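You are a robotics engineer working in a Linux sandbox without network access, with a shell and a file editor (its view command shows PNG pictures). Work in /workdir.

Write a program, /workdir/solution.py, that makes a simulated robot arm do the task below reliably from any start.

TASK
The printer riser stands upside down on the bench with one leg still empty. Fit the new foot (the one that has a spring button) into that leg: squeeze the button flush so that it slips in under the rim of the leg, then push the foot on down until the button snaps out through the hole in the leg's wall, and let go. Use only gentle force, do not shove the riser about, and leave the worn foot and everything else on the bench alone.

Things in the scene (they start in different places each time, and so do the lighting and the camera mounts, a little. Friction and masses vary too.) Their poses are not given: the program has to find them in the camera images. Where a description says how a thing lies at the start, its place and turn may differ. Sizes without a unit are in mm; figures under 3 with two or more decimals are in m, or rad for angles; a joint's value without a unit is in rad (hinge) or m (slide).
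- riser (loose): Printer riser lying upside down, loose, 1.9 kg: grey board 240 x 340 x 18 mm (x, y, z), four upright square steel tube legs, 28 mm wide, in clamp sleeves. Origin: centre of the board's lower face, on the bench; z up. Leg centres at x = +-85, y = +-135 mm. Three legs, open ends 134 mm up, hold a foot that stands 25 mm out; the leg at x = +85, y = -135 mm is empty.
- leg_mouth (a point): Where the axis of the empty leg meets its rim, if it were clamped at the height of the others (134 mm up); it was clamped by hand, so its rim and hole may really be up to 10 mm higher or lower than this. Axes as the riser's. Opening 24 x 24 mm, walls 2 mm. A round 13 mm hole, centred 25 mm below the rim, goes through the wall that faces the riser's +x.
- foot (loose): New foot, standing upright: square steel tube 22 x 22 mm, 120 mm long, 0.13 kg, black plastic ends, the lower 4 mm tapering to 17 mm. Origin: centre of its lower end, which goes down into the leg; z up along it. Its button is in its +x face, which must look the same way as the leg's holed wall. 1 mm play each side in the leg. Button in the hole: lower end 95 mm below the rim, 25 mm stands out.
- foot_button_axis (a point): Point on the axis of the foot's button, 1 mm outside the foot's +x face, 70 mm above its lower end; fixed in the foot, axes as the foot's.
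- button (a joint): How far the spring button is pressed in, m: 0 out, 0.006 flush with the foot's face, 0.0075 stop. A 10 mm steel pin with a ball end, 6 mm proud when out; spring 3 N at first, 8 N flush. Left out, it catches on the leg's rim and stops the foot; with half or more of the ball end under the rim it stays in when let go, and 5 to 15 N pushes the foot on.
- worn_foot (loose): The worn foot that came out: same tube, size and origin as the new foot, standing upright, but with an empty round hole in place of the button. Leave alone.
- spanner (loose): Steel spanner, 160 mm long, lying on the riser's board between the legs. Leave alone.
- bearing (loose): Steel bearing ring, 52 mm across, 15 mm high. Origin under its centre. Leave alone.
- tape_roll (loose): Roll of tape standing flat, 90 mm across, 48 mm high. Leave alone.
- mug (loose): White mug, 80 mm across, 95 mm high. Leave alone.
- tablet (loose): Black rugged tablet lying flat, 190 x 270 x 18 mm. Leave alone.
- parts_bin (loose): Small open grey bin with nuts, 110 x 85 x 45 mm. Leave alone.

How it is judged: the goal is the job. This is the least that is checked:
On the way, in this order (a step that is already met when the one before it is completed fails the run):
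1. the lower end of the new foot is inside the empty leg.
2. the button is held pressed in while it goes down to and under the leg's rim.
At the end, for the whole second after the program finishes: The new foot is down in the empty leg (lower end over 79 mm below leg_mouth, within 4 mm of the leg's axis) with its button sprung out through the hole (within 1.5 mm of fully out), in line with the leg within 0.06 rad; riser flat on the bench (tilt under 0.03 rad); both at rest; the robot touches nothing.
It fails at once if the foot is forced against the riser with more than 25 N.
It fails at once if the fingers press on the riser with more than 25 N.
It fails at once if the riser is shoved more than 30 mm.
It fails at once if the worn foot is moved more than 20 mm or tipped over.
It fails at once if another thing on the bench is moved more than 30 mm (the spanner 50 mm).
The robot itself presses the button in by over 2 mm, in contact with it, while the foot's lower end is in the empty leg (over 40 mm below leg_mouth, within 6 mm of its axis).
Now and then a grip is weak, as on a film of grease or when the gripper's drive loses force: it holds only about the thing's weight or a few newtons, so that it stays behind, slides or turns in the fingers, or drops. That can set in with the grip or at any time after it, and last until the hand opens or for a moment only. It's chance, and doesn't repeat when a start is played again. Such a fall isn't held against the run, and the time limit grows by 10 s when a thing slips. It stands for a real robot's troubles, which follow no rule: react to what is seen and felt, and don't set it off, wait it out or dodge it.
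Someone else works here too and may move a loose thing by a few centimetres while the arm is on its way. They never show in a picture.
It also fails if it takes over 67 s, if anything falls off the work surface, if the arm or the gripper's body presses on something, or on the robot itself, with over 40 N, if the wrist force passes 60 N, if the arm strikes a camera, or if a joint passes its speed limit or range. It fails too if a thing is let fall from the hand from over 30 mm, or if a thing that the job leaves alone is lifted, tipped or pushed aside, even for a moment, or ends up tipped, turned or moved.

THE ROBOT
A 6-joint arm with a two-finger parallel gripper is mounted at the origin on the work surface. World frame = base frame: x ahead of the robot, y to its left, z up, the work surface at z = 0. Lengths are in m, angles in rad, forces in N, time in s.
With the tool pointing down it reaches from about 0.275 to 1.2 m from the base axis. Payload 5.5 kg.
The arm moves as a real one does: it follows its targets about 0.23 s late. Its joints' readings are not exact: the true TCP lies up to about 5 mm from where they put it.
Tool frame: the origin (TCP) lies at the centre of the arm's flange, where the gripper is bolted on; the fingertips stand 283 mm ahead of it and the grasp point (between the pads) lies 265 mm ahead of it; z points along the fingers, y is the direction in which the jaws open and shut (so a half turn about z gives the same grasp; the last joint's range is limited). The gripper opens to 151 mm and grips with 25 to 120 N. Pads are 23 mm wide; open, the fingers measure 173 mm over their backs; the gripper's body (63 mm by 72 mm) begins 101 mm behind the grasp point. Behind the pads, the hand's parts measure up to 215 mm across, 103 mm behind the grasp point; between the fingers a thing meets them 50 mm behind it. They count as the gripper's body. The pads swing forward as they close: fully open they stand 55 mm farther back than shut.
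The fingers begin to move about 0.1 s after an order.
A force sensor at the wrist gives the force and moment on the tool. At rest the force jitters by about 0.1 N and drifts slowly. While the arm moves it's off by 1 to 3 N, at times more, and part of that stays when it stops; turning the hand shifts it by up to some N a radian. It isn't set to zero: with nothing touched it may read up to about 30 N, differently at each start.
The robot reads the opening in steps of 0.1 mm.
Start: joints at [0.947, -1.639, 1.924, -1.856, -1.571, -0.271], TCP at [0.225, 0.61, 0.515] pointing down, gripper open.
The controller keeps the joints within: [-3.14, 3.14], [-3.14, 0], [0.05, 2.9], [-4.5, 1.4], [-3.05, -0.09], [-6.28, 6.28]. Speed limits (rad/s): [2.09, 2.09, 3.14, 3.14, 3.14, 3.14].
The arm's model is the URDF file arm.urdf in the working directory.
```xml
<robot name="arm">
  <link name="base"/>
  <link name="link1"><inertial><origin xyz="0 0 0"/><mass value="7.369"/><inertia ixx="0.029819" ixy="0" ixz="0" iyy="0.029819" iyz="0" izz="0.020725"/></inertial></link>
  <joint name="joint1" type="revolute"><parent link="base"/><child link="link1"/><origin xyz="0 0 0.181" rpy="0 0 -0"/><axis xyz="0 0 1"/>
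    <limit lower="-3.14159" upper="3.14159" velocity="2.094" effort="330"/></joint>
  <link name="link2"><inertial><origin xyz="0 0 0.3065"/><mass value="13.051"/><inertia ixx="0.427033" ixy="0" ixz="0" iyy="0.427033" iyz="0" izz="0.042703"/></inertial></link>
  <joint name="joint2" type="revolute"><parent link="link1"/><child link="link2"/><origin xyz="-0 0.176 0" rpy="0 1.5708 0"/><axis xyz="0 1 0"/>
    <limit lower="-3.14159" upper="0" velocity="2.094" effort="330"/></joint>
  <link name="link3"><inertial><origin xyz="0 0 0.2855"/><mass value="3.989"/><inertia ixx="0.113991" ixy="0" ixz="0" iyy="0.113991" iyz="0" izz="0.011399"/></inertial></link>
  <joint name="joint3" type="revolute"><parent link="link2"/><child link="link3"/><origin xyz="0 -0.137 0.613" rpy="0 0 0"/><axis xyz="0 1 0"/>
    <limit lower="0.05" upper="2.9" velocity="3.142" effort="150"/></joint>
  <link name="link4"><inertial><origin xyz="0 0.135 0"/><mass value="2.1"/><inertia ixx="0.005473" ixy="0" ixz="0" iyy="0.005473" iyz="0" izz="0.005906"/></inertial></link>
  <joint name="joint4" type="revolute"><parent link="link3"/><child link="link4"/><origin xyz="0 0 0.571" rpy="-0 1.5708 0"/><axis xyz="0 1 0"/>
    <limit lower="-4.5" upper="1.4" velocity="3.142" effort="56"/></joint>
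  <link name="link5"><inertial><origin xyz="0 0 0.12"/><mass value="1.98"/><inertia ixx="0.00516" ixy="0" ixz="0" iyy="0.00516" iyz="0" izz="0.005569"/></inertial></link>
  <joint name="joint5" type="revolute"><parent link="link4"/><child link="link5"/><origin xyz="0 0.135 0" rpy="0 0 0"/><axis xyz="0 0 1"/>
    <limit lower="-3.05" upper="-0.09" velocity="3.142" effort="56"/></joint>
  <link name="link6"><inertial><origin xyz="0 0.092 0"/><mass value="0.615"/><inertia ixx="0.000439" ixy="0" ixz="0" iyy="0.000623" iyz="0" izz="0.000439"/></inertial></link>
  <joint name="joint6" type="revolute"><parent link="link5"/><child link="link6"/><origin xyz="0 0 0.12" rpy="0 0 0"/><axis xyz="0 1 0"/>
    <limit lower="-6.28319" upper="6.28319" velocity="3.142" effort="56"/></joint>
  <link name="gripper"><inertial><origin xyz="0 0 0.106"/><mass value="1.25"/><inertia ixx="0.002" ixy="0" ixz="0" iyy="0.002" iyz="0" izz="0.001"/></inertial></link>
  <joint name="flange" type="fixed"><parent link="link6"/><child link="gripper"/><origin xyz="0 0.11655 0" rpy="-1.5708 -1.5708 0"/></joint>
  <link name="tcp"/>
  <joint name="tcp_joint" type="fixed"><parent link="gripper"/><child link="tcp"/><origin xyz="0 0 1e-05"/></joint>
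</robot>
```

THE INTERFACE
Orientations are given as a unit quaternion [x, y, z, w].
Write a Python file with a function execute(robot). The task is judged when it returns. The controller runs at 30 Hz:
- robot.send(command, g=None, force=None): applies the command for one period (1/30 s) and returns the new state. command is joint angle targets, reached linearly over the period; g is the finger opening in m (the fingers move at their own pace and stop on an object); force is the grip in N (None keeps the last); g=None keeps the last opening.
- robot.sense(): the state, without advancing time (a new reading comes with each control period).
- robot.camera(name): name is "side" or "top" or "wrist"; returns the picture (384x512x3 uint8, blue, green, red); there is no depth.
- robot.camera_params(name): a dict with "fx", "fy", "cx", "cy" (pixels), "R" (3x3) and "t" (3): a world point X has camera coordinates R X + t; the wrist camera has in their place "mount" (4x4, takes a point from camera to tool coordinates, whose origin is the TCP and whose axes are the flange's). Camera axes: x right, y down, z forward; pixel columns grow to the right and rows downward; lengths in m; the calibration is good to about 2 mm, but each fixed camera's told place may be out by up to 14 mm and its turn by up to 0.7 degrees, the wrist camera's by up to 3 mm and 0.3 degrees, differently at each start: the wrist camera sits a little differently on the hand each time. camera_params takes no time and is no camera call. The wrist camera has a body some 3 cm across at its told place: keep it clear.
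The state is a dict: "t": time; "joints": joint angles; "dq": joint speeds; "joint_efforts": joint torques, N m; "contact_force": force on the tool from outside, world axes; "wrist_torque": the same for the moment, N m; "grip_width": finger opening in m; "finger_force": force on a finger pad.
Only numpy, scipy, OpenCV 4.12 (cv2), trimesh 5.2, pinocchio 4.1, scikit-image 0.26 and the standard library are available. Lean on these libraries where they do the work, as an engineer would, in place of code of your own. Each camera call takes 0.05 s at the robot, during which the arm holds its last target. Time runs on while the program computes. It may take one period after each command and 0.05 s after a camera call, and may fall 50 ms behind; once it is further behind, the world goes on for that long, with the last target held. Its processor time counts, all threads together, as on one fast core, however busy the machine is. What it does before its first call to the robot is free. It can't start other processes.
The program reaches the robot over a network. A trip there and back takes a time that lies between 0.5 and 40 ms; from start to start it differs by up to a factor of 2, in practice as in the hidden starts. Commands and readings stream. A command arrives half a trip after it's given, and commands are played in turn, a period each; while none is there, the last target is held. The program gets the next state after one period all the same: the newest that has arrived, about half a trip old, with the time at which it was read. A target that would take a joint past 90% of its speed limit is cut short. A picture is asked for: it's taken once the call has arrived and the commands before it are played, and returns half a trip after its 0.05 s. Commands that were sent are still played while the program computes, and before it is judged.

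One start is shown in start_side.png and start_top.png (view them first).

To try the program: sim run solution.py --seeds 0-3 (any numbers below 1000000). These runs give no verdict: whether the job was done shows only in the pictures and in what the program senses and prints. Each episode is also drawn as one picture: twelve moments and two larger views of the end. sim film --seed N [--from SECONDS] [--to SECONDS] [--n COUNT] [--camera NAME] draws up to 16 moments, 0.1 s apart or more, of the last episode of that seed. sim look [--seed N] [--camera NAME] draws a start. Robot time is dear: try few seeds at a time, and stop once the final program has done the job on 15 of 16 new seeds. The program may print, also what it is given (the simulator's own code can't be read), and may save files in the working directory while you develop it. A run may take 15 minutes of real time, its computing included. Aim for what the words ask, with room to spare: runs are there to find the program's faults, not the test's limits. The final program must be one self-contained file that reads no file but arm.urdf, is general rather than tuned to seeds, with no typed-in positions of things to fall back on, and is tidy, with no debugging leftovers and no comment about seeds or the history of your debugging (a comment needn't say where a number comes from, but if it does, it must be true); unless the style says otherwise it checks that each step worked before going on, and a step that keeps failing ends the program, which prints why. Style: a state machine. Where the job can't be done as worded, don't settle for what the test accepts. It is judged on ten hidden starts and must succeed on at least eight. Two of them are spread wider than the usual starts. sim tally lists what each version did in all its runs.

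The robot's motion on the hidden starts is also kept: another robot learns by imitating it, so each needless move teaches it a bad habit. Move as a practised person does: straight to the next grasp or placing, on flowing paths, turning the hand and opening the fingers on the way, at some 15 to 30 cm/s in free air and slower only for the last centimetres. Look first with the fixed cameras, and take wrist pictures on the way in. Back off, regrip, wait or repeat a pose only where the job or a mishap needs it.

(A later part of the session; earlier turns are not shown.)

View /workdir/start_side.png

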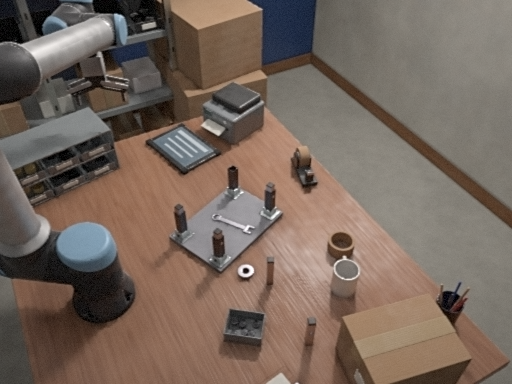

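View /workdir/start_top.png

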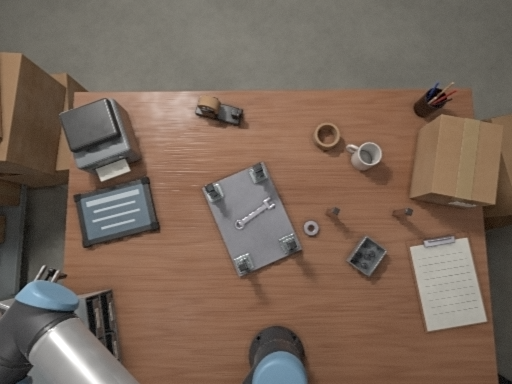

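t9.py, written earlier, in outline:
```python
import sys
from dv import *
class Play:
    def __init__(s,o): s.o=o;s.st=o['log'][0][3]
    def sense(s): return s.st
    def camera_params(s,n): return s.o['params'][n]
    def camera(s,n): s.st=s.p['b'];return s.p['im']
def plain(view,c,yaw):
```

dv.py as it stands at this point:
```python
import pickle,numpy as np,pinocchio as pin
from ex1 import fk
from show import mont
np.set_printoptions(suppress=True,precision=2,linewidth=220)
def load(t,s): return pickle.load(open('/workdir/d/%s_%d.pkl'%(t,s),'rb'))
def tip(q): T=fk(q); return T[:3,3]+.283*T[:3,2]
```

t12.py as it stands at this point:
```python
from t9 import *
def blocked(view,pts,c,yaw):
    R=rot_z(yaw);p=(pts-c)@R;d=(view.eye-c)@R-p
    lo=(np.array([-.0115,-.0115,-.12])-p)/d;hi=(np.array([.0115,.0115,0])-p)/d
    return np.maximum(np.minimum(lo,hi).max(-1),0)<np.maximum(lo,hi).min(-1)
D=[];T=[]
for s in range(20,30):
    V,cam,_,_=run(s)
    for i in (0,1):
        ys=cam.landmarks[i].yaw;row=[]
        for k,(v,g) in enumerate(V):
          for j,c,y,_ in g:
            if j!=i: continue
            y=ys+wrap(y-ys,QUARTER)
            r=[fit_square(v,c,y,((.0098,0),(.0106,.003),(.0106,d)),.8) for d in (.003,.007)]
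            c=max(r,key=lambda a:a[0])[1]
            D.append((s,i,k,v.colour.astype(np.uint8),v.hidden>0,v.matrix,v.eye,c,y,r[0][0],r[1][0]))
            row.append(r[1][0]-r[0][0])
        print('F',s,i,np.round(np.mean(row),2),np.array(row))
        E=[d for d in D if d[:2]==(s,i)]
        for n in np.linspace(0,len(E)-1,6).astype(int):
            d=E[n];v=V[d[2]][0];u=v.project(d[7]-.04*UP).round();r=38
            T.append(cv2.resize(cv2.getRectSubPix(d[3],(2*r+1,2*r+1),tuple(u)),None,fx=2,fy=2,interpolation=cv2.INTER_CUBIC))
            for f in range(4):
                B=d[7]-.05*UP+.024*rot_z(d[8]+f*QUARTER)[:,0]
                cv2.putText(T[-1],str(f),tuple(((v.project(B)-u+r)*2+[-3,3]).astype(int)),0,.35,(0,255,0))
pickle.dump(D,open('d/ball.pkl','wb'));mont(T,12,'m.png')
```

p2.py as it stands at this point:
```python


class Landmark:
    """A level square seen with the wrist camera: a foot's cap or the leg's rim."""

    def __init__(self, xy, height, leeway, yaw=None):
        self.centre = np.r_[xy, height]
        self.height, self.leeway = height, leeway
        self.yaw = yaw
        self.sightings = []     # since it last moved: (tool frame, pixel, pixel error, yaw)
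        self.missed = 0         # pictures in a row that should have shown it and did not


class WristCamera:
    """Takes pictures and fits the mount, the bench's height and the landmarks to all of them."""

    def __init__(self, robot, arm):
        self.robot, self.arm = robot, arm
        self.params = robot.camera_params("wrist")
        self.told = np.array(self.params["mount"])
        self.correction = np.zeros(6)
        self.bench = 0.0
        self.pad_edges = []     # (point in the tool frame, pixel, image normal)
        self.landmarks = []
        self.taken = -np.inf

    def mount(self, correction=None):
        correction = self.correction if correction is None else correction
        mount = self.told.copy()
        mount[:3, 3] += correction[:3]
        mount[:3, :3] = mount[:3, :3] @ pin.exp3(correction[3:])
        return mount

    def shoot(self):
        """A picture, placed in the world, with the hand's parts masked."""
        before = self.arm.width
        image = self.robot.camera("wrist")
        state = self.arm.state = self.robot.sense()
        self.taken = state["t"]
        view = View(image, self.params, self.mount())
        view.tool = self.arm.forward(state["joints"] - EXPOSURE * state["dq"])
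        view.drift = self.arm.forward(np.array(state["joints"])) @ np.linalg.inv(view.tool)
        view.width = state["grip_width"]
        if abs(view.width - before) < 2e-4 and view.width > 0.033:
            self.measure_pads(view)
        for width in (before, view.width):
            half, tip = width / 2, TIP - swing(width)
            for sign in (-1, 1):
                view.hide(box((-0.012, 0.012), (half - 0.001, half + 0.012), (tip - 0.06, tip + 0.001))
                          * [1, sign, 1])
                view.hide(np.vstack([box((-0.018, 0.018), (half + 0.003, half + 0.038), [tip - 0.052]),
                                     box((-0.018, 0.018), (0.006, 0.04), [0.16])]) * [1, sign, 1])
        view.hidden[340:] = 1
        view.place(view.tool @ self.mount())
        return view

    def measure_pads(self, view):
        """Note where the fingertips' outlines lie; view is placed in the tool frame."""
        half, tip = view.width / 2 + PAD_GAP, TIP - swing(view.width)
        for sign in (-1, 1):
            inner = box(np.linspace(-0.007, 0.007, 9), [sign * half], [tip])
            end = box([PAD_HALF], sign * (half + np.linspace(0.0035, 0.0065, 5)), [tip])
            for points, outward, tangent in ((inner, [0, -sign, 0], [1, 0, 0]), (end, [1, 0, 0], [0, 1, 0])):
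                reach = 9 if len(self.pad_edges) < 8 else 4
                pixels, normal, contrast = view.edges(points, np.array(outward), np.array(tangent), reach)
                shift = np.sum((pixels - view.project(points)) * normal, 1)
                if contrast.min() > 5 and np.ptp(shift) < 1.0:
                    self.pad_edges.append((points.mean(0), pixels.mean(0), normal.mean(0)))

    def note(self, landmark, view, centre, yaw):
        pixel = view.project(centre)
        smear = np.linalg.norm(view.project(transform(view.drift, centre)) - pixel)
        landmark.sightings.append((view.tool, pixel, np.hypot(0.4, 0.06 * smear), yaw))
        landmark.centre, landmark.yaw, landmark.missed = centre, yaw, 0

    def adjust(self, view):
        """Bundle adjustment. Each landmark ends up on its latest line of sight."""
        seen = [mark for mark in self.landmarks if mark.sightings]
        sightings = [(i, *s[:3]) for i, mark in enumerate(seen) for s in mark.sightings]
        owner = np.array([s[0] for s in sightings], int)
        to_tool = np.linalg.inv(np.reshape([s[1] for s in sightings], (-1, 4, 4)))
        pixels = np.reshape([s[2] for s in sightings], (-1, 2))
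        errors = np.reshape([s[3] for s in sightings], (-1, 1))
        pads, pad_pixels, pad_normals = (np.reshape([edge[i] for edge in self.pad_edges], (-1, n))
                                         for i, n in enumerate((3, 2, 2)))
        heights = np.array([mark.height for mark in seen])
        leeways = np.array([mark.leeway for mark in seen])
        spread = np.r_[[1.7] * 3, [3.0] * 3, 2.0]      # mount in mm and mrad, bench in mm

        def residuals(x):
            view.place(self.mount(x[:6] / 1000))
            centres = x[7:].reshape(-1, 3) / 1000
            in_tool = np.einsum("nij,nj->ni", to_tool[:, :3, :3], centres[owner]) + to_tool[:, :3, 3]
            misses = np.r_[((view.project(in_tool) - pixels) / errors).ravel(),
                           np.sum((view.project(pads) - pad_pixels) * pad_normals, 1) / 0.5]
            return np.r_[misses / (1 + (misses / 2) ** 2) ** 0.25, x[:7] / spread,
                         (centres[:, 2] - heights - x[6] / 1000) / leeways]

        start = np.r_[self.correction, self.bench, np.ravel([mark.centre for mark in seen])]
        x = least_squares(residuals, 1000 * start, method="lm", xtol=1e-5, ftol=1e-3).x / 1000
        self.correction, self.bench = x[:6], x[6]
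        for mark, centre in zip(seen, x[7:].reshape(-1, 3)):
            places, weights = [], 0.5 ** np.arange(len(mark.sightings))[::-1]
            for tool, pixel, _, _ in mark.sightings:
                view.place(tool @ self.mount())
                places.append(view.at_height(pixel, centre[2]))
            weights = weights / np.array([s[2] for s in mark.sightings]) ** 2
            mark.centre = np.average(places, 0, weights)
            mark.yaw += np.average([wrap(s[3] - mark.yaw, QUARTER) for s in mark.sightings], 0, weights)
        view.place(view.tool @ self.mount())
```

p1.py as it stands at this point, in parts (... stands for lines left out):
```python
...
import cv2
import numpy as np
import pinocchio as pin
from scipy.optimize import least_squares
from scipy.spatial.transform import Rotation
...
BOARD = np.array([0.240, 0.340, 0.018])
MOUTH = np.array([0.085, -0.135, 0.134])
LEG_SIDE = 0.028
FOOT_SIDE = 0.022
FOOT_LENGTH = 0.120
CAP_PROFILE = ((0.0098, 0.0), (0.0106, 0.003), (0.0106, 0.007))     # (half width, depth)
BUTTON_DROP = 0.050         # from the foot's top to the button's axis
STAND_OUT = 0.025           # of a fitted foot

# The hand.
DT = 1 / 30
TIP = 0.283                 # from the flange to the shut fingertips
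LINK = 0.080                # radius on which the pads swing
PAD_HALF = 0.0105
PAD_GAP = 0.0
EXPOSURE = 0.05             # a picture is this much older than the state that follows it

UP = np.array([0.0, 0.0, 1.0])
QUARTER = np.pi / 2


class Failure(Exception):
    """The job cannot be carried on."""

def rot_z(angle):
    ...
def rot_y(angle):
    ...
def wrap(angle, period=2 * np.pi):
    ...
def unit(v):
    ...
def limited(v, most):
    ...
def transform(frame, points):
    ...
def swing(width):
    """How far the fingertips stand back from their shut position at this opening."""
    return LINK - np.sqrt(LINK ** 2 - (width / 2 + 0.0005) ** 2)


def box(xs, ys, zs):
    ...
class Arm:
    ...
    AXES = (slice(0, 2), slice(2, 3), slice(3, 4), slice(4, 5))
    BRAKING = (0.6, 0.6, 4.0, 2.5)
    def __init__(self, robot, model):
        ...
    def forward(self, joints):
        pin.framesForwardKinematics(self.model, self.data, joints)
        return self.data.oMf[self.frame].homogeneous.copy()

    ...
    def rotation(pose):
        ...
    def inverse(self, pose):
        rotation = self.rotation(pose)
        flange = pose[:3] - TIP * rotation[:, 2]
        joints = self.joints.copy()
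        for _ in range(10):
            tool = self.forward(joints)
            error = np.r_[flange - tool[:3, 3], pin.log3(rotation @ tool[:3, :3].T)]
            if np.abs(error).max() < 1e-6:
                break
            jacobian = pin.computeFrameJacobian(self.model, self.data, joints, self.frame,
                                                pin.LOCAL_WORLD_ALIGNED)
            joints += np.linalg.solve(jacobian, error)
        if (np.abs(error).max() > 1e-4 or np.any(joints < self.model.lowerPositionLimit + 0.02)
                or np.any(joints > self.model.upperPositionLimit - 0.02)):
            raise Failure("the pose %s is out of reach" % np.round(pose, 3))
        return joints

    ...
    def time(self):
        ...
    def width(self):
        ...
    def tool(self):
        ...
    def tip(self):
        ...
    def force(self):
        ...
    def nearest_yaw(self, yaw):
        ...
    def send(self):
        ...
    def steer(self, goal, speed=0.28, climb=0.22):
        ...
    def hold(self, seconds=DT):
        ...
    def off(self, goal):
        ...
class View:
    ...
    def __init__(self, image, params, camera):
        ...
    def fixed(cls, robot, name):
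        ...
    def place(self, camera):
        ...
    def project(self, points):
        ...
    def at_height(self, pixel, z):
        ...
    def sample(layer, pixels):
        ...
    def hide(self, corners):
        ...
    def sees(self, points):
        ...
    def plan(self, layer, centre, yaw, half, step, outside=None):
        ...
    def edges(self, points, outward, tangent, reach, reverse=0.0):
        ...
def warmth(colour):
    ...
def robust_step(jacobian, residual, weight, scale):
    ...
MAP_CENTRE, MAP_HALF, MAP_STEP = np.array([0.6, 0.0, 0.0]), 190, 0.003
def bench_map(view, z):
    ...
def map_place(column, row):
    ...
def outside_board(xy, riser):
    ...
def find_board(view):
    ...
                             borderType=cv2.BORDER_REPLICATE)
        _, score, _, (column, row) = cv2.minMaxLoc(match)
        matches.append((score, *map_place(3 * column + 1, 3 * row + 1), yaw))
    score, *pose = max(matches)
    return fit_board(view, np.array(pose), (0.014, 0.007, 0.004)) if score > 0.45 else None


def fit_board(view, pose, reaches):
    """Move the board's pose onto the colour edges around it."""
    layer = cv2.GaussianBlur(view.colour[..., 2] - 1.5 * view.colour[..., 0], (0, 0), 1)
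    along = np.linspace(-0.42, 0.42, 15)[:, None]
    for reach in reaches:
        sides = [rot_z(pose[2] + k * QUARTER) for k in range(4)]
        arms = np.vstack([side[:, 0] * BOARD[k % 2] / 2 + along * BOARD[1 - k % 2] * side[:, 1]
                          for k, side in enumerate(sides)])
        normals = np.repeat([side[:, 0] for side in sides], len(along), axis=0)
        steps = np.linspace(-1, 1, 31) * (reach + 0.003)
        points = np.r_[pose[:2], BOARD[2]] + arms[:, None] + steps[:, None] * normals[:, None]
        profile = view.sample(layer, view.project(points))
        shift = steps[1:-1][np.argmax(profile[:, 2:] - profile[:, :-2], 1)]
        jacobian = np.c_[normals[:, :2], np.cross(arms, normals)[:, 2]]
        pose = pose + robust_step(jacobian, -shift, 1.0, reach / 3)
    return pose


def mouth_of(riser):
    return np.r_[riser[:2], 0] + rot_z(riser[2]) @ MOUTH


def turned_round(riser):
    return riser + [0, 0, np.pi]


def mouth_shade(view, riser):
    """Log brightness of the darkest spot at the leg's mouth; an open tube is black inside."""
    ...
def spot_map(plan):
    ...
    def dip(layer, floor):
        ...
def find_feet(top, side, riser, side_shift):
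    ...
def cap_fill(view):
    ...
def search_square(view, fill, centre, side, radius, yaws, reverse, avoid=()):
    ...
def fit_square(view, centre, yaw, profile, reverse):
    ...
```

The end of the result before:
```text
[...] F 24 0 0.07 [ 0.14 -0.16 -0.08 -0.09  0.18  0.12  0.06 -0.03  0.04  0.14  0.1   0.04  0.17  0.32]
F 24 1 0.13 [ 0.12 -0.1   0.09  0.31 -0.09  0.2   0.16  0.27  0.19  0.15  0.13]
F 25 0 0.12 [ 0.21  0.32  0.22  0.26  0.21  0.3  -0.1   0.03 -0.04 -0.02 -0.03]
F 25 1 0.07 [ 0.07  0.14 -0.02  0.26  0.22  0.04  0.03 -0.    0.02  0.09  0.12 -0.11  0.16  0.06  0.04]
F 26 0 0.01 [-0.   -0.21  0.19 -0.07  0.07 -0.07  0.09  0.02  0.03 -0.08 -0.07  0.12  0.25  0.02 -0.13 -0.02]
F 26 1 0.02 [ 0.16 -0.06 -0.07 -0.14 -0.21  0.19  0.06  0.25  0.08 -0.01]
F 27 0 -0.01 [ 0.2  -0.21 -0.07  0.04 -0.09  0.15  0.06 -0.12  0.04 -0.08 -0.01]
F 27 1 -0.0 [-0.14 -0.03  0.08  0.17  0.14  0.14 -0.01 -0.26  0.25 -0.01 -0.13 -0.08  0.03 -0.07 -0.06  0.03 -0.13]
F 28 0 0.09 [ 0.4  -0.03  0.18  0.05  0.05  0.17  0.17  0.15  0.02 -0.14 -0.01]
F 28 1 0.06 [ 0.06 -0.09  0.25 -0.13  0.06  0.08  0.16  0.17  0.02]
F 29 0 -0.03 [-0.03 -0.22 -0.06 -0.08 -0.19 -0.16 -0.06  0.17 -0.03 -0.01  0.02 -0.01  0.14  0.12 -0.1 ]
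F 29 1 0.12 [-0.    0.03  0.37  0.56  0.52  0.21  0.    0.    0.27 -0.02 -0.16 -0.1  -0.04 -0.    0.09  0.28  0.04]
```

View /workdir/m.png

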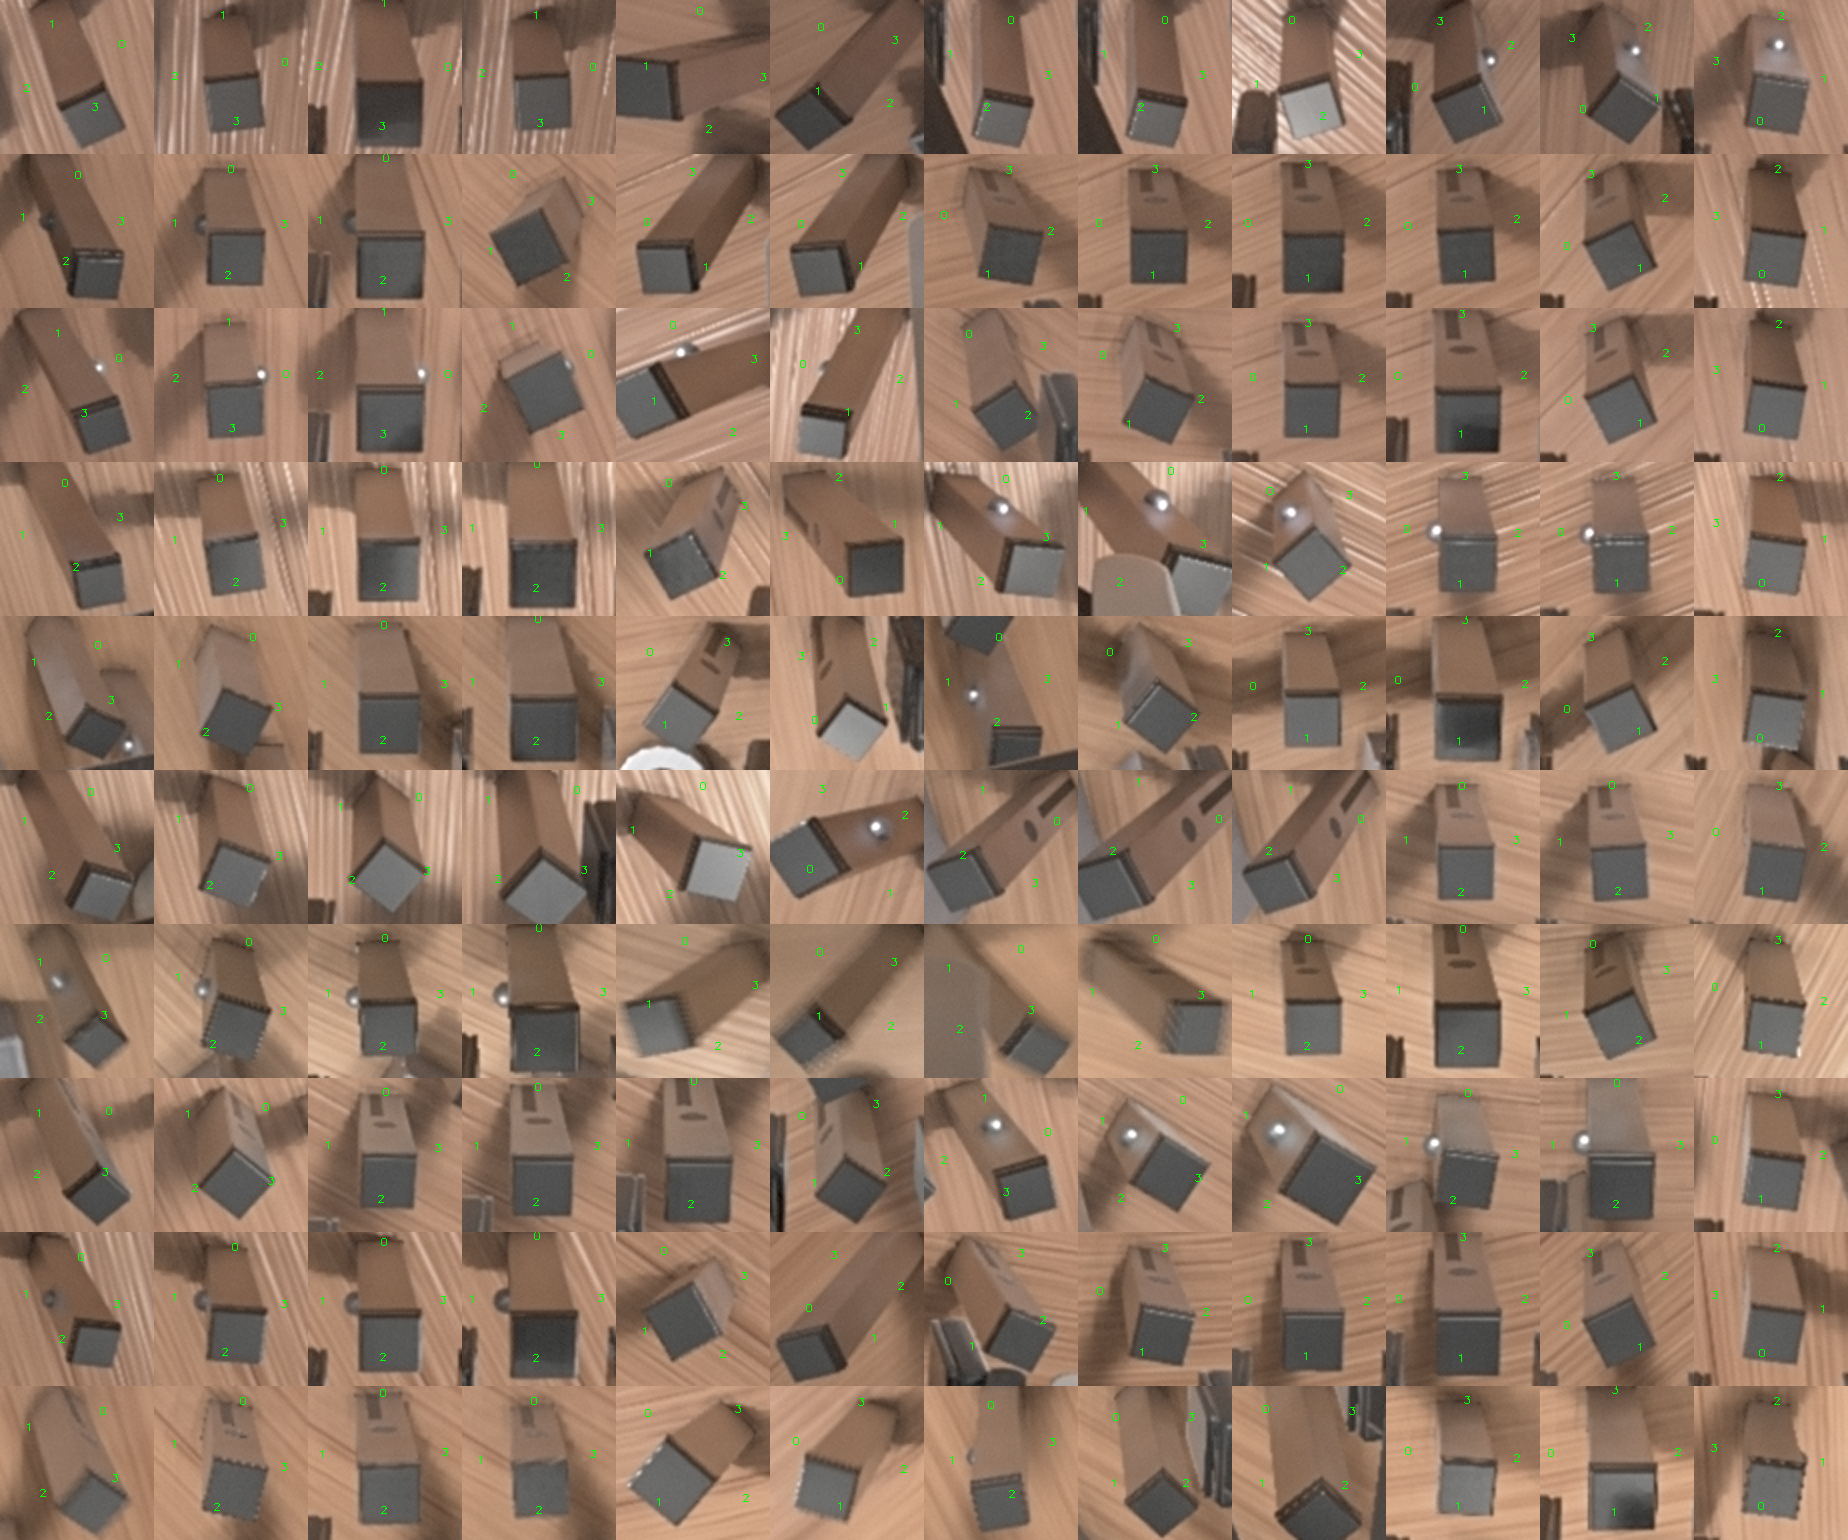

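```bash
cd /workdir; sed -i 's/^CAP_PROFILE = .*/CAP_PROFILE = ((0.0099, 0.0), (0.0106, 0.003), (0.0106, 0.0055))     # (half width, depth)/' p1.py
cat > t13.py <<'E'
from t9 import *
D=pickle.load(open('d/ball.pkl','rb'))
BALL={20:(1,2),21:(0,1),22:(0,0),23:(1,0),24:(1,1),25:(0,2),26:(0,1),27:(1,1),28:(0,1),29:(1,1)}
HOLE={21:(1,3),22:(1,3),23:(0,3),24:(0,3),25:(1,0),26:(1,0),27:(0,0),28:(1,3),29:(0,0),20:(0,9)}
def behind(view,pts,c,R,depth):
    p=(pts-c)@R;d=(view.eye-c)@R-p
    lo=(np.array([-.011,-.011,-depth])-p)/d;hi=(np.array([.011,.011,0])-p)/d
    return np.maximum(np.minimum(lo,hi).max(-1),0)<np.maximum(lo,hi).min(-1)
def feats(v,c,y):
    R=rot_z(y);B=c-.05*UP+.012*R[:,0];s=unit(v.eye-B);a=unit(np.cross(s,R[:,1]));b=np.cross(s,a)
    g=np.mgrid[-14:15,-14:15].T*.001;r=np.linalg.norm(g,axis=-1);P=B+g[...,:1]*a+g[...,1:]*b
    S=P+s*np.sqrt(np.maximum(.005**2-r**2,0))[...,None]
    free=v.sees(P)&~behind(v,P-.03*s,c,R*1,.009)
    disc=r<.0042
    on=disc&free&~behind(v,S,c,R,.12)&((S-B)@R[:,0]>-.001)
    share=on.sum()/disc.sum()
    if share<.2 or (free&(r>.007)&(r<.011)).sum()<60: return None
    p=v.sample(v.colour,v.project(P));w=warmth(cv2.GaussianBlur(p,(0,0),1));L=np.log(np.maximum(p.mean(-1),0)+10)
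    ring=free&(r>.008)&(r<.012);ref=np.median(w[ring])
    grey=(ref-np.percentile(w[on],20))/max(ref,.25)
    grey2=(np.percentile(w[ring],25)-np.percentile(w[on],20))/max(ref,.25)
    sig=1.5;G=cv2.GaussianBlur(L,(0,0),sig);xx=cv2.Sobel(G,-1,2,0)/4;yy=cv2.Sobel(G,-1,0,2)/4;xy=cv2.Sobel(G,-1,1,1)/4
    h=np.sqrt((xx-yy)**2/4+xy**2);m=(xx+yy)/2
    near=cv2.dilate(on.astype(np.uint8),np.ones((3,3)))>0
    return [share,grey,grey2,sig**2*(-m-h)[near].max(),sig**2*(m-h)[near].max(),np.median(L[ring])-np.percentile(L[on],15),s@R[:,0]]
X=[]
for s,i,k,im,hid,M,eye,c,y,*_ in D:
    v=View(im,dict(fx=1,fy=1,cx=0,cy=0),np.eye(4));v.matrix=M;v.eye=eye;v.hidden=hid.astype(np.float32)
    for f in range(4):
        x=feats(v,c,y+f*QUARTER)
        if x: X.append([s,i,f,k,1 if BALL[s]==(i,f) else 2 if HOLE[s]==(i,f) else 0]+x)
X=np.array(X);np.save('d/X.npy',X)
im=np.full((800,1600,3),255,np.uint8)
for x in X:
    col=[(150,150,150),(0,0,255),(255,0,0)][int(x[4])]
    cv2.circle(im,(int(200+x[7]*600),int(700-x[8]*3000)),int(2+4*x[5]),col,1)
    cv2.circle(im,(int(1000+x[7]*600),int(700-x[9]*6000)),int(2+4*x[5]),col,1)
for x0 in (200,1000):
  for t in np.arange(0,.8,.1): cv2.line(im,(int(x0+600*t),690),(int(x0+600*t),710),0)
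cv2.imwrite('m.png',im)
for c in (0,1,2):print(c,(X[:,4]==c).sum(),*np.percentile(X[X[:,4]==c,5:],[1,5,25,50,75,95,99],axis=0).T*100,sep='\n')
E
python3 t13.py
```

View /workdir/m.png

```text
0
422
[21.05 21.05 57.89 73.68 82.46 87.63 94.74]
[-10.56  -5.84  -1.02   3.09   9.19  22.04  49.01]
[-28.03 -20.22  -8.73  -3.03   2.87  11.15  17.25]
[-0.2   0.11  0.31  0.57  1.62  3.9   5.13]
[-0.53 -0.1   0.15  0.37  0.95  3.15  7.49]
[-11.95  -4.11   0.11   2.29   9.58  23.46  41.43]
[-8.29 -7.63 -0.06 13.96 25.1  41.55 51.17]
1
75
[22.35 24.04 57.89 73.68 73.68 84.74 87.79]
[40.34 49.12 68.4  81.14 88.52 94.55 95.31]
[32.78 42.35 51.44 66.3  72.84 79.94 80.94]
[ 0.54  1.55  8.1  15.36 17.36 19.87 21.22]
[-0.19  0.86  2.71  4.75  6.31  8.06  9.53]
[-4.66  2.12 11.13 22.08 30.69 45.97 53.24]
[-9.83 -7.22 -0.62  0.83 18.87 29.73 40.75]
2
96
[21.05 21.05 73.68 80.7  82.46 91.67 92.98]
[-7.98 -5.01  4.02 12.63 18.05 30.45 34.  ]
[-23.66 -18.96   0.15   6.35  12.65  17.21  20.46]
[0.22 0.58 1.08 1.69 2.36 3.01 4.94]
[-1.32 -0.73  1.25  3.14  4.75  5.86  6.17]
[-14.72 -12.77  10.05  16.62  28.07  41.7   43.56]
[-8.21 -7.52 14.03 22.54 25.52 44.83 48.04]
```

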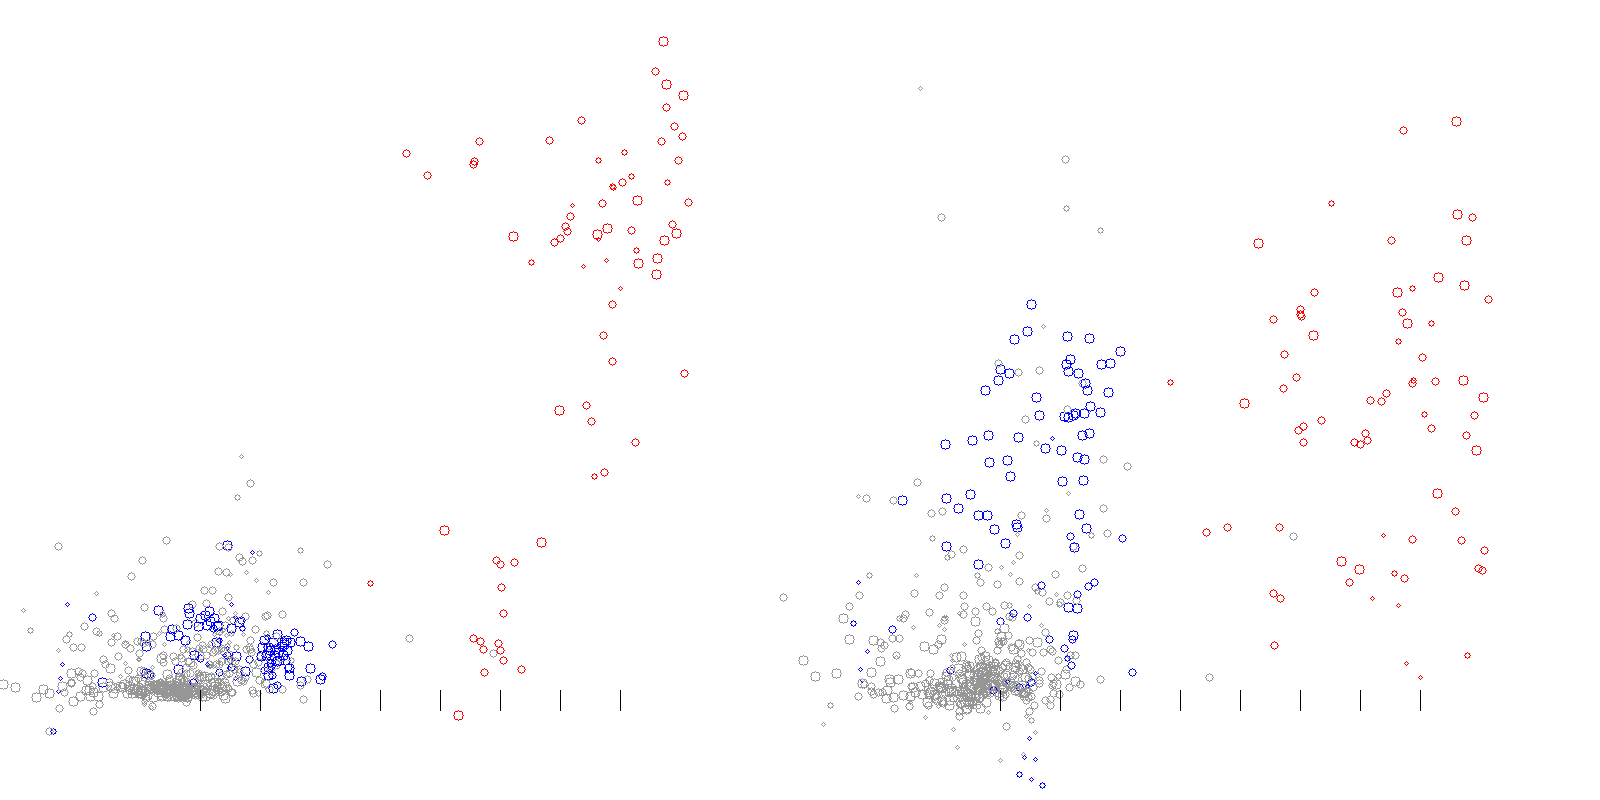

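```bash
cd /workdir; python3 t9.py > /dev/null; cat > t14.py <<'E'
exec(open('p1.py').read())
from dv import *
import sys
ALL,PE,Z,P=pickle.load(open('d/obs.pkl','rb'));M0=P['mount']
ep={};cur={};O=[]
for s,i,first,q,dq,uv,sd,sh,c,sc in ALL:
    if first: cur[s,i]=len(ep);ep[len(ep)]=c
    if sh>.6 and sc>.45: O.append((s-20,cur[s,i],q,dq,uv))
names='f cx cy k1 dt j2 j3 j4 j5 bench padgap padhalf swing tipz'.split()
sig=np.array([10,5,5,50,10,4,4,4,4,3,1,2,2,.5]);ng=len(names)
import p1
MODEL=pin.buildModelFromUrdf('arm.urdf');DD=MODEL.createData();FF=MODEL.getFrameId('tcp')
cache={}
def tools(g):
    k=tuple(g[4:9])
    if k not in cache: cache[k]=np.linalg.inv([fk(q+dq*g[4]/1e3+np.r_[0,g[5:9],0]/1e3) for _,_,q,dq,_ in O])
    return cache[k]
S=np.array([o[0] for o in O]);E=np.array([o[1] for o in O]);UV=np.array([o[4] for o in O])
PS=np.array([s-20 for s in PE for e in PE[s]]);PP,PU,PN=[np.array([e[j] for s in PE for e in PE[s]]) for j in range(3)]
def res(x,free,parts=False):
    g=x[:ng]*free;m=x[ng:ng+60].reshape(10,6)/1e3;xy=x[ng+60:].reshape(-1,2)/1e3
    Ms=[]
    for c in m:
        M=M0.copy();M[:3,3]+=c[:3];M[:3,:3]=M[:3,:3]@pin.exp3(c[3:]);Ms.append(np.linalg.inv(M))
    Ms=np.array(Ms)
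    def pr(Xt,s):
        c=np.einsum('nij,nj->ni',Ms[s,:3,:3],Xt)+Ms[s,:3,3];n=c[:,:2]/c[:,2:];n=n*(1+g[3]/1e3*(n**2).sum(1,keepdims=True))
        return n*P['fx']*(1+g[0]/1e3)+[P['cx']+g[1],P['cy']+g[2]]
    T=tools(g);X=np.c_[xy[E],np.full(len(E),.12+g[9]/1e3)]
    r1=pr(np.einsum('nij,nj->ni',T[:,:3,:3],X)+T[:,:3,3],S)-UV
    p=PP.copy();p[:,1]+=np.sign(p[:,1])*g[10]/1e3;p[:,0]+=(p[:,0]>.005)*g[11]/1e3;p[:,2]+=(TIP-p[:,2])/.055*g[12]/1e3+g[13]/1e3
    r2=((pr(p,PS)-PU)*PN).sum(1)
    r3=np.array([(tip(q+np.r_[0,g[5:9],0]/1e3)[2]+F*1.1e-5-.12)*1e3-g[9]-g[13] for q,F in Z.values() if F>5])
    if parts: return r1,r2,r3,m
    rb=lambda r:r/(1+(r/2)**2)**.25
    return np.r_[rb(r1.ravel()/.5),rb(r2/.4),r3/.15,(m*1e3/[1.7,1.7,1.7,3,3,3]).ravel(),x[:ng]/sig]
x0=np.r_[np.zeros(ng+60),np.array([c[:2] for c in ep.values()]).ravel()*1e3]
for fr in ['bench','bench k1 f','bench padgap padhalf swing','bench dt padgap padhalf swing k1 f cx cy','bench dt j2 j3 j4 j5 padgap padhalf swing',' '.join(names)]:
    free=np.array([n in fr.split() for n in names]);r=least_squares(res,x0,args=(free,),diff_step=None,ftol=1e-4,method='lm')
    a,b,c,m=res(r.x,free,True)
    print(round(r.cost),{n:round(float(v),2) for n,v,f in zip(names,r.x,free) if f},np.median(abs(a))*1.48,np.median(abs(b))*1.48,c,m.mean(0)*1e3,m.std(0)*1e3,sep='\n  ')
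E
OMP_NUM_THREADS=1 python3 t14.py
```

```text
536
  {'bench': -2.47}
  0.5611926909939882
  0.22984502851958596
  [ 0.03  0.04  0.34  0.11 -0.19 -0.15  0.19  0.1   0.21]
  [-0.96 -1.13  1.6   0.79  4.49 -3.73]
  [1.36 1.38 1.26 2.71 2.69 2.98]
532
  {'f': -4.74, 'k1': -5.3, 'bench': -2.45}
  0.5297579085899622
  0.22850740611403703
  [ 0.02  0.03  0.33  0.09 -0.2  -0.16  0.18  0.09  0.2 ]
  [-1.37 -1.2   2.62  0.96  4.75 -3.83]
  [1.36 1.34 1.27 2.56 2.72 2.96]
490
  {'bench': -2.42, 'padgap': 0.37, 'padhalf': -0.09, 'swing': -1.04}
  0.4627114162206078
  0.20841100496709825
  [-0.02 -0.01  0.29  0.06 -0.24 -0.2   0.14  0.05  0.16]
  [-0.88 -1.28 -0.49  3.06  5.02 -4.12]
  [1.24 1.26 1.23 2.7  2.9  3.02]
438
  {'f': -4.44, 'cx': -1.61, 'cy': 2.29, 'k1': -8.12, 'dt': -4.05, 'bench': -2.41, 'padgap': 0.41, 'padhalf': -0.23, 'swing': -1.25}
  0.5157320991484772
  0.19349292570362447
  [-0.03 -0.02  0.28  0.05 -0.25 -0.21  0.13  0.04  0.15]
  [-1.91 -1.59  0.28 -0.13  2.67 -3.28]
  [1.24 1.19 1.24 1.92 3.12 2.57]
427
  {'dt': -4.4, 'j2': 2.13, 'j3': -6.6, 'j4': 0.37, 'j5': -5.97, 'bench': 0.55, 'padgap': 0.45, 'padhalf': -0.1, 'swing': -1.28}
  0.4901433046023294
  0.19436851265188276
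  [0.05 0.02 0.09 0.04 0.03 0.04 0.04 0.03 0.07]
  [-0.94 -0.85 -1.12  4.12  3.2  -3.13]
  [1.24 1.3  1.16 2.18 2.88 2.66]
391
  {'f': -6.94, 'cx': -1.08, 'cy': 3.93, 'k1': -7.73, 'dt': -4.27, 'j2': 1.99, 'j3': -10.21, 'j4': 2.69, 'j5': -7.15, 'bench': 2.35, 'padgap': 0.48, 'padhalf': -0.41, 'swing': -1.97, 'tipz': 0.29}
  0.4741058604652795
  0.19168521989801218
  [ 0.03 -0.    0.06  0.02  0.04  0.04  0.01 -0.    0.03]
  [-2.93 -1.   -0.23  0.28  1.14 -2.75]
  [1.27 1.23 1.22 1.92 2.88 2.51]
```

```bash
cd /workdir; sed -i "s/^for fr in .*/for fr in ['dt j2 j3 j4 j5 padgap padhalf swing']:/" t14.py; OMP_NUM_THREADS=1 python3 t14.py
python3 - <<'E'
s=open('p1.py').read()
s=s.replace('''PAD_GAP = 0.0
EXPOSURE = 0.05 ''','''PAD_GAP = 0.00045           # of each pad, beyond half the reported opening
EXPOSURE = 0.054''')
s=s.replace('(width / 2 + 0.0005)','(width / 2 + PAD_GAP + 0.0005)')
s=s.replace('''UP = np.array''','''STIFFNESS = 11800.0         # N/m at the fingertips, measured pressing down
# True joint angles less their readings, fitted to wrist pictures and to touches of known heights.
JOINT_ERROR = np.array([0.0, 0.0021, -0.0058, 0.0003, -0.0058, 0.0])

UP = np.array''',1)
s=s.replace("pin.framesForwardKinematics(self.model, self.data, joints)","pin.framesForwardKinematics(self.model, self.data, joints + JOINT_ERROR)")
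s=s.replace("pin.computeFrameJacobian(self.model, self.data, joints, self.frame,","pin.computeFrameJacobian(self.model, self.data, joints, self.frame,")
a=s.index('def fit_board');b=s.index('def mouth_of')
s=s[:a]+'''def fit_board(view, pose, reaches):
    """Move the board's pose onto the colour edges around it, as far as those are in view."""
    along = np.linspace(-0.48, 0.48, 25)[:, None]
    for reach in reaches:
        sides = [rot_z(pose[2] + k * QUARTER) for k in range(4)]
        arms = np.vstack([side[:, 0] * BOARD[k % 2] / 2 + along * BOARD[1 - k % 2] * side[:, 1]
                          for k, side in enumerate(sides)])
        normals = np.repeat([side[:, 0] for side in sides], len(along), axis=0)
        steps = np.arange(-reach - 0.006, reach + 0.0061, 0.001)
        points = np.r_[pose[:2], BOARD[2]] + arms[:, None] + steps[:, None] * normals[:, None]
        tint = warmth(cv2.blur(view.sample(view.colour, view.project(points)), (3, 1)))
        seen = view.sees(points)
        rise = (tint[:, 10:] - np.abs(tint[:, :-10])) * seen[:, 10:] * seen[:, :-10]
        rise = rise + np.clip(tint[:, 7:-3] - tint[:, 3:-7], -rise.max(), np.maximum(rise, 0))
        shift = steps[5:-5][np.argmax(rise, 1)]
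        weight = np.clip(rise.max(1) / 0.2 - 1, 0, 1)
        jacobian = np.c_[normals[:, :2], np.cross(arms, normals)[:, 2]]
        pose = pose + robust_step(np.vstack([jacobian, np.diag([1, 1, 0.2])]), np.r_[-shift, 0, 0, 0],
                                  np.r_[weight, 0.5, 0.5, 0.5], reach / 4)
    return pose


'''+s[b:]
open('p1.py','w').write(s)
s=open('p2.py').read()
s=s.replace("[3.0] * 3, 2.0]","[4.0] * 3, 0.3]")
s='''

def mouth_fill(view):
    """Near 1 where the picture is dark, as the inside of an open leg is."""
    return 1 / (1 + (view.grey / (0.8 * np.median(view.grey[:190:4, ::4]))) ** 4)


def behind_foot(view, points, centre, axes, depth):
    """Which points lie behind the uppermost stretch, of this depth, of an upright foot."""
    start = (points - centre) @ axes
    ray = (view.eye - centre) @ axes - start
    low = (np.array([-FOOT_SIDE / 2, -FOOT_SIDE / 2, -depth]) - start) / ray
    high = (np.array([FOOT_SIDE / 2, FOOT_SIDE / 2, 0]) - start) / ray
    return np.maximum(np.minimum(low, high).max(-1), 0) < np.maximum(low, high).min(-1)


def read_face(view, centre, yaw):
    """Log odds that the face looking along yaw has the button, and whether it shows a hole.

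    The tube mirrors the wooden bench, whereas the ball mirrors the grey ceiling and its lamps.
    """
    axes = rot_z(yaw)
    ball = centre - BUTTON_DROP * UP + (FOOT_SIDE / 2 + 0.001) * axes[:, 0]
    sight = unit(view.eye - ball)
    across = unit(np.cross(sight, axes[:, 1]))
    grid = np.mgrid[-14:15, -14:15].T * 0.001
    radius = np.linalg.norm(grid, axis=-1)
    points = ball + grid @ [across, np.cross(sight, across)]
    surface = points + np.sqrt(np.maximum(0.005 ** 2 - radius ** 2, 0))[..., None] * sight
    free = view.sees(points) & ~behind_foot(view, points - 0.03 * sight, centre, axes, 0.009)
    disc, ring = radius < 0.0042, free & (radius > 0.008) & (radius < 0.012)
    shown = (disc & free & ((surface - ball) @ axes[:, 0] > -0.001)
             & ~behind_foot(view, surface, centre, axes, FOOT_LENGTH))
    share = shown.sum() / disc.sum()
    if share < 0.2 or ring.sum() < 70:
        return 0.0, False
    patch = view.sample(view.colour, view.project(points))
    tint = warmth(cv2.GaussianBlur(patch, (0, 0), 1))
    backdrop = np.percentile(tint[ring], 25)
    greyer = (backdrop - np.percentile(tint[shown], 20)) / max(np.median(tint[ring]), 0.25)
    shade = cv2.GaussianBlur(np.log(np.maximum(patch.mean(-1), 0) + 10), (0, 0), 1.5)
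    xx, yy, xy = (cv2.Sobel(shade, -1, *order, scale=0.56) for order in ((2, 0), (0, 2), (1, 1)))
    mean, spread = (xx + yy) / 2, np.hypot((xx - yy) / 2, xy)
    near = cv2.dilate(shown.astype(np.uint8), np.ones((3, 3))) > 0
    glint, pit = (-mean - spread)[near].max(), (mean - spread)[near].max()
    by_colour = np.clip(14 * (greyer - 0.27), -2.5 * np.clip(backdrop / 0.3, 0.2, 1), 3)
    odds = np.clip(by_colour + 60 * max(glint - 0.05, 0), -2.5, 3.5) * min(1, share / 0.5)
    return odds, bool(sight @ axes[:, 0] > 0.12 and pit > 0.025 and odds < -0.5)
'''+s
open('p2.py','w').write(s)
E
cat > t15.py <<'E'
from t9 import *
T=[]
for seed in range(20,30):
    o=load('c',seed);r=Play(o);arm=Arm(r,MODEL);cam=WristCamera(r,arm)
    r.p=o['pics'][0];top=View.fixed(r,'top');r.p=o['pics'][1];side=View.fixed(r,'side')
    x=find_board(top);xs=fit_board(side,x,(.035,.02,.01,.005));sh=(xs-x)[:2]
    m=mouth_shade(side,turned_round(xs))-mouth_shade(side,xs)
    if m<0:x=turned_round(x)
    x[:2]+=.4*sh+[.025,-.02];print(seed,round(m,2),x*1e3)
    leg=Landmark(mouth_of(x)[:2],.134,.006);cam.landmarks=[leg]
    for k,p in enumerate(o['pics']):
        if p['cam']!='wrist':continue
        arm.state=o['log'][max(p['n']-1,0)][3];r.p=p;v=cam.shoot()
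        x=fit_board(v,x,(.045,.02,.008));out=[]
        for xx in (x,turned_round(x)):
            c=mouth_of(xx)
            if v.sees(c+box((-.012,.012),(-.012,.012),[0])).all():
                sc,c1,y=search_square(v,mouth_fill(v),c,.027,.016,[xx[2]],0)
                sh,c2,y=fit_square(v,c1,y,((.0138,0),),.3)
                s2,c3,y3=search_square(v,cap_fill(v),c+.025*UP,.021,.012,[xx[2]],.6)
                out+=['E' if xx is x else 'F',np.r_[sc,sh,s2],(c2-c)[:2]*1e3,round(np.degrees(y-xx[2]),1)]
                if xx is x:
                    if sh>.55: cam.note(leg,v,c2,y)
                    u=v.project(c).round();R=35;S=3
                    t=cv2.resize(cv2.getRectSubPix(v.colour,(2*R+1,2*R+1),tuple(u)),None,fx=S,fy=S,interpolation=cv2.INTER_CUBIC).clip(0,255).astype(np.uint8)
                    for P in v.project(c2+box((-.014,.014),(-.014,.014),(0,))@rot_z(y).T): cv2.circle(t,tuple(((P-u+R+.5)*S).astype(int)),2,(0,255,0) if sh>.55 else (0,0,255),-1)
                    T.append(t)
        cam.adjust(v)
        if out and k<14: print('  ',k,x*1e3,*out,round(leg.centre[2]*1e3,1))
mont(T[:63],9,'m.png')
E
python3 t15.py
```

View /workdir/m.png

```text
427
  {'dt': -4.42, 'j2': 2.37, 'j3': -5.88, 'j4': 0.08, 'j5': -5.97, 'padgap': 0.44, 'padhalf': -0.11, 'swing': -1.25}
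  0.4877917279380881
  0.19610211264565008
  [0.05 0.03 0.07 0.04 0.04 0.05 0.03 0.03 0.06]
  [-0.95 -0.87 -1.07  4.07  3.28 -3.13]
  [1.24 1.3  1.17 2.13 2.87 2.67]
20 1.35 [ 508.62   68.25 2553.82]
   5 [ 483.73   97.08 2540.59] E [0.82 0.61 0.73] [ 3.01 -0.77] -0.3 134.0
   7 [ 485.56   96.1  2534.51] F [0.29 0.37 0.36] [-5.74  6.18] -0.9 134.0
   8 [ 486.39   96.87 2536.2 ] F [0.42 0.4  0.81] [ 8.07 -3.29] 1.1 134.0
   9 [ 487.28   97.92 2535.31] F [0.47 0.79 0.75] [1.   1.12] -0.3 134.0
21 1.46 [ 532.02  160.68 2963.49]
   3 [ 503.12  174.56 2958.29] E [0.88 0.45 0.81] [ 3.62 -3.47] -2.1 134.0
   4 [ 503.69  173.79 2956.56] E [0.84 0.54 0.58] [ 3.45 -1.24] 0.3 134.0
   7 [ 505.7   174.23 2956.32] F [0.44 0.47 0.68] [12.85 -7.37] 0.2 134.0
   8 [ 506.07  174.39 2955.02] F [0.52 0.62 0.82] [11.96 -0.74] 0.6 134.0
22 0.43 [ 482.39  140.51 1487.75]
   6 [ 462.24  155.72 1474.05] F [0.3  0.41 0.31] [-9.64 10.58] 0.4 134.0
   8 [ 463.92  156.31 1475.77] F [0.57 0.52 0.77] [-16.89   2.36] 1.3 134.0
23 -2.14 [ 542.59   28.75 5523.84]
   8 [ 526.15   50.92 5514.24] E [0.76 0.57 0.41] [ 2.2  -3.83] -0.0 134.0
   9 [ 527.51   52.09 5520.  ] E [0.79 0.69 0.41] [ 0.87 -2.13] -0.1 138.4
   10 [ 528.86   52.32 5518.58] E [0.83 0.73 0.35] [-0.22  0.99] -0.2 141.7
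24 1.84 [ 446.27  167.   2225.28]
   4 [ 425.36  185.3  2203.94] E [0.84 0.41 0.79] [ 2.08 -2.48] -3.6 134.0
   6 [ 430.11  182.12 2206.94] F [0.6  0.49 0.85] [ -0.49 -16.06] 0.1 134.0
   7 [ 428.85  179.38 2207.3 ] F [0.4  0.6  0.79] [-1.76 -9.74] 0.4 134.0
   8 [ 429.73  179.14 2199.8 ] F [0.59 0.84 0.63] [-0.32  0.48] 0.1 134.0
25 -0.79 [ 546.69   -8.93 3389.72]
   5 [ 518.08    7.14 3361.07] E [0.68 0.5  0.3 ] [2.05 0.23] 2.0 134.0
   6 [ 519.73    6.15 3363.52] E [0.64 0.48 0.63] [3.2  0.04] -0.2 134.0
   7 [ 521.15    4.77 3363.78] E [0.78 0.72 0.24] [3.12 2.37] -0.3 134.0
   8 [ 522.45    4.69 3364.51] E [0.82 0.84 0.21] [4.   0.38] 0.2 128.0
   9 [ 523.52    5.96 3364.54] F [0.53 0.54 0.68] [-2.52 11.06] 1.8 128.0
   10 [ 524.98    6.91 3362.21] F [0.45 0.63 0.7 ] [0.27 1.  ] 0.9 128.0
26 1.35 [ 490.31  158.74 1448.13]
   5 [ 474.34  164.59 1433.29] F [0.58 0.63 0.66] [  0.21 -16.2 ] 8.9 134.0
   6 [ 475.26  164.28 1437.09] F [0.5  0.31 0.49] [ 0.03 -8.04] -0.3 134.0
   7 [ 475.72  166.57 1438.11] F [0.49 0.5  0.48] [1.13 2.72] -0.7 134.0
   8 [ 477.07  167.49 1435.94] F [0.45 0.39 0.36] [15.52 -2.76] 2.6 134.0
27 -2.12 [ 617.53  198.1  3276.09]
   4 [ 587.69  218.13 3253.69] E [0.88 0.55 0.77] [ 6.39 -3.11] -0.1 134.0
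28 1.27 [ 482.53  199.06 2683.24]
   3 [ 461.06  214.71 2655.11] E [0.68 0.47 0.62] [-1.28 -1.28] -0.2 134.0
   4 [ 463.    214.1  2656.97] E [0.57 0.64 0.64] [-0.   -0.67] 0.7 134.0
   6 [ 464.57  211.05 2656.47] F [0.4  0.51 0.7 ] [  3.49 -14.36] -0.2 134.0
   7 [ 465.29  211.67 2657.22] F [0.46 0.58 0.8 ] [-4.86 -8.68] 0.7 134.0
   8 [ 466.49  211.5  2653.46] F [0.59 0.65 0.88] [0.18 1.19] 0.1 134.0
   9 [ 468.92  211.21 2656.34] F [0.69 0.77 0.7 ] [-2.88  2.26] -0.0 134.0
29 0.66 [ 620.37  229.03 3046.63]
```

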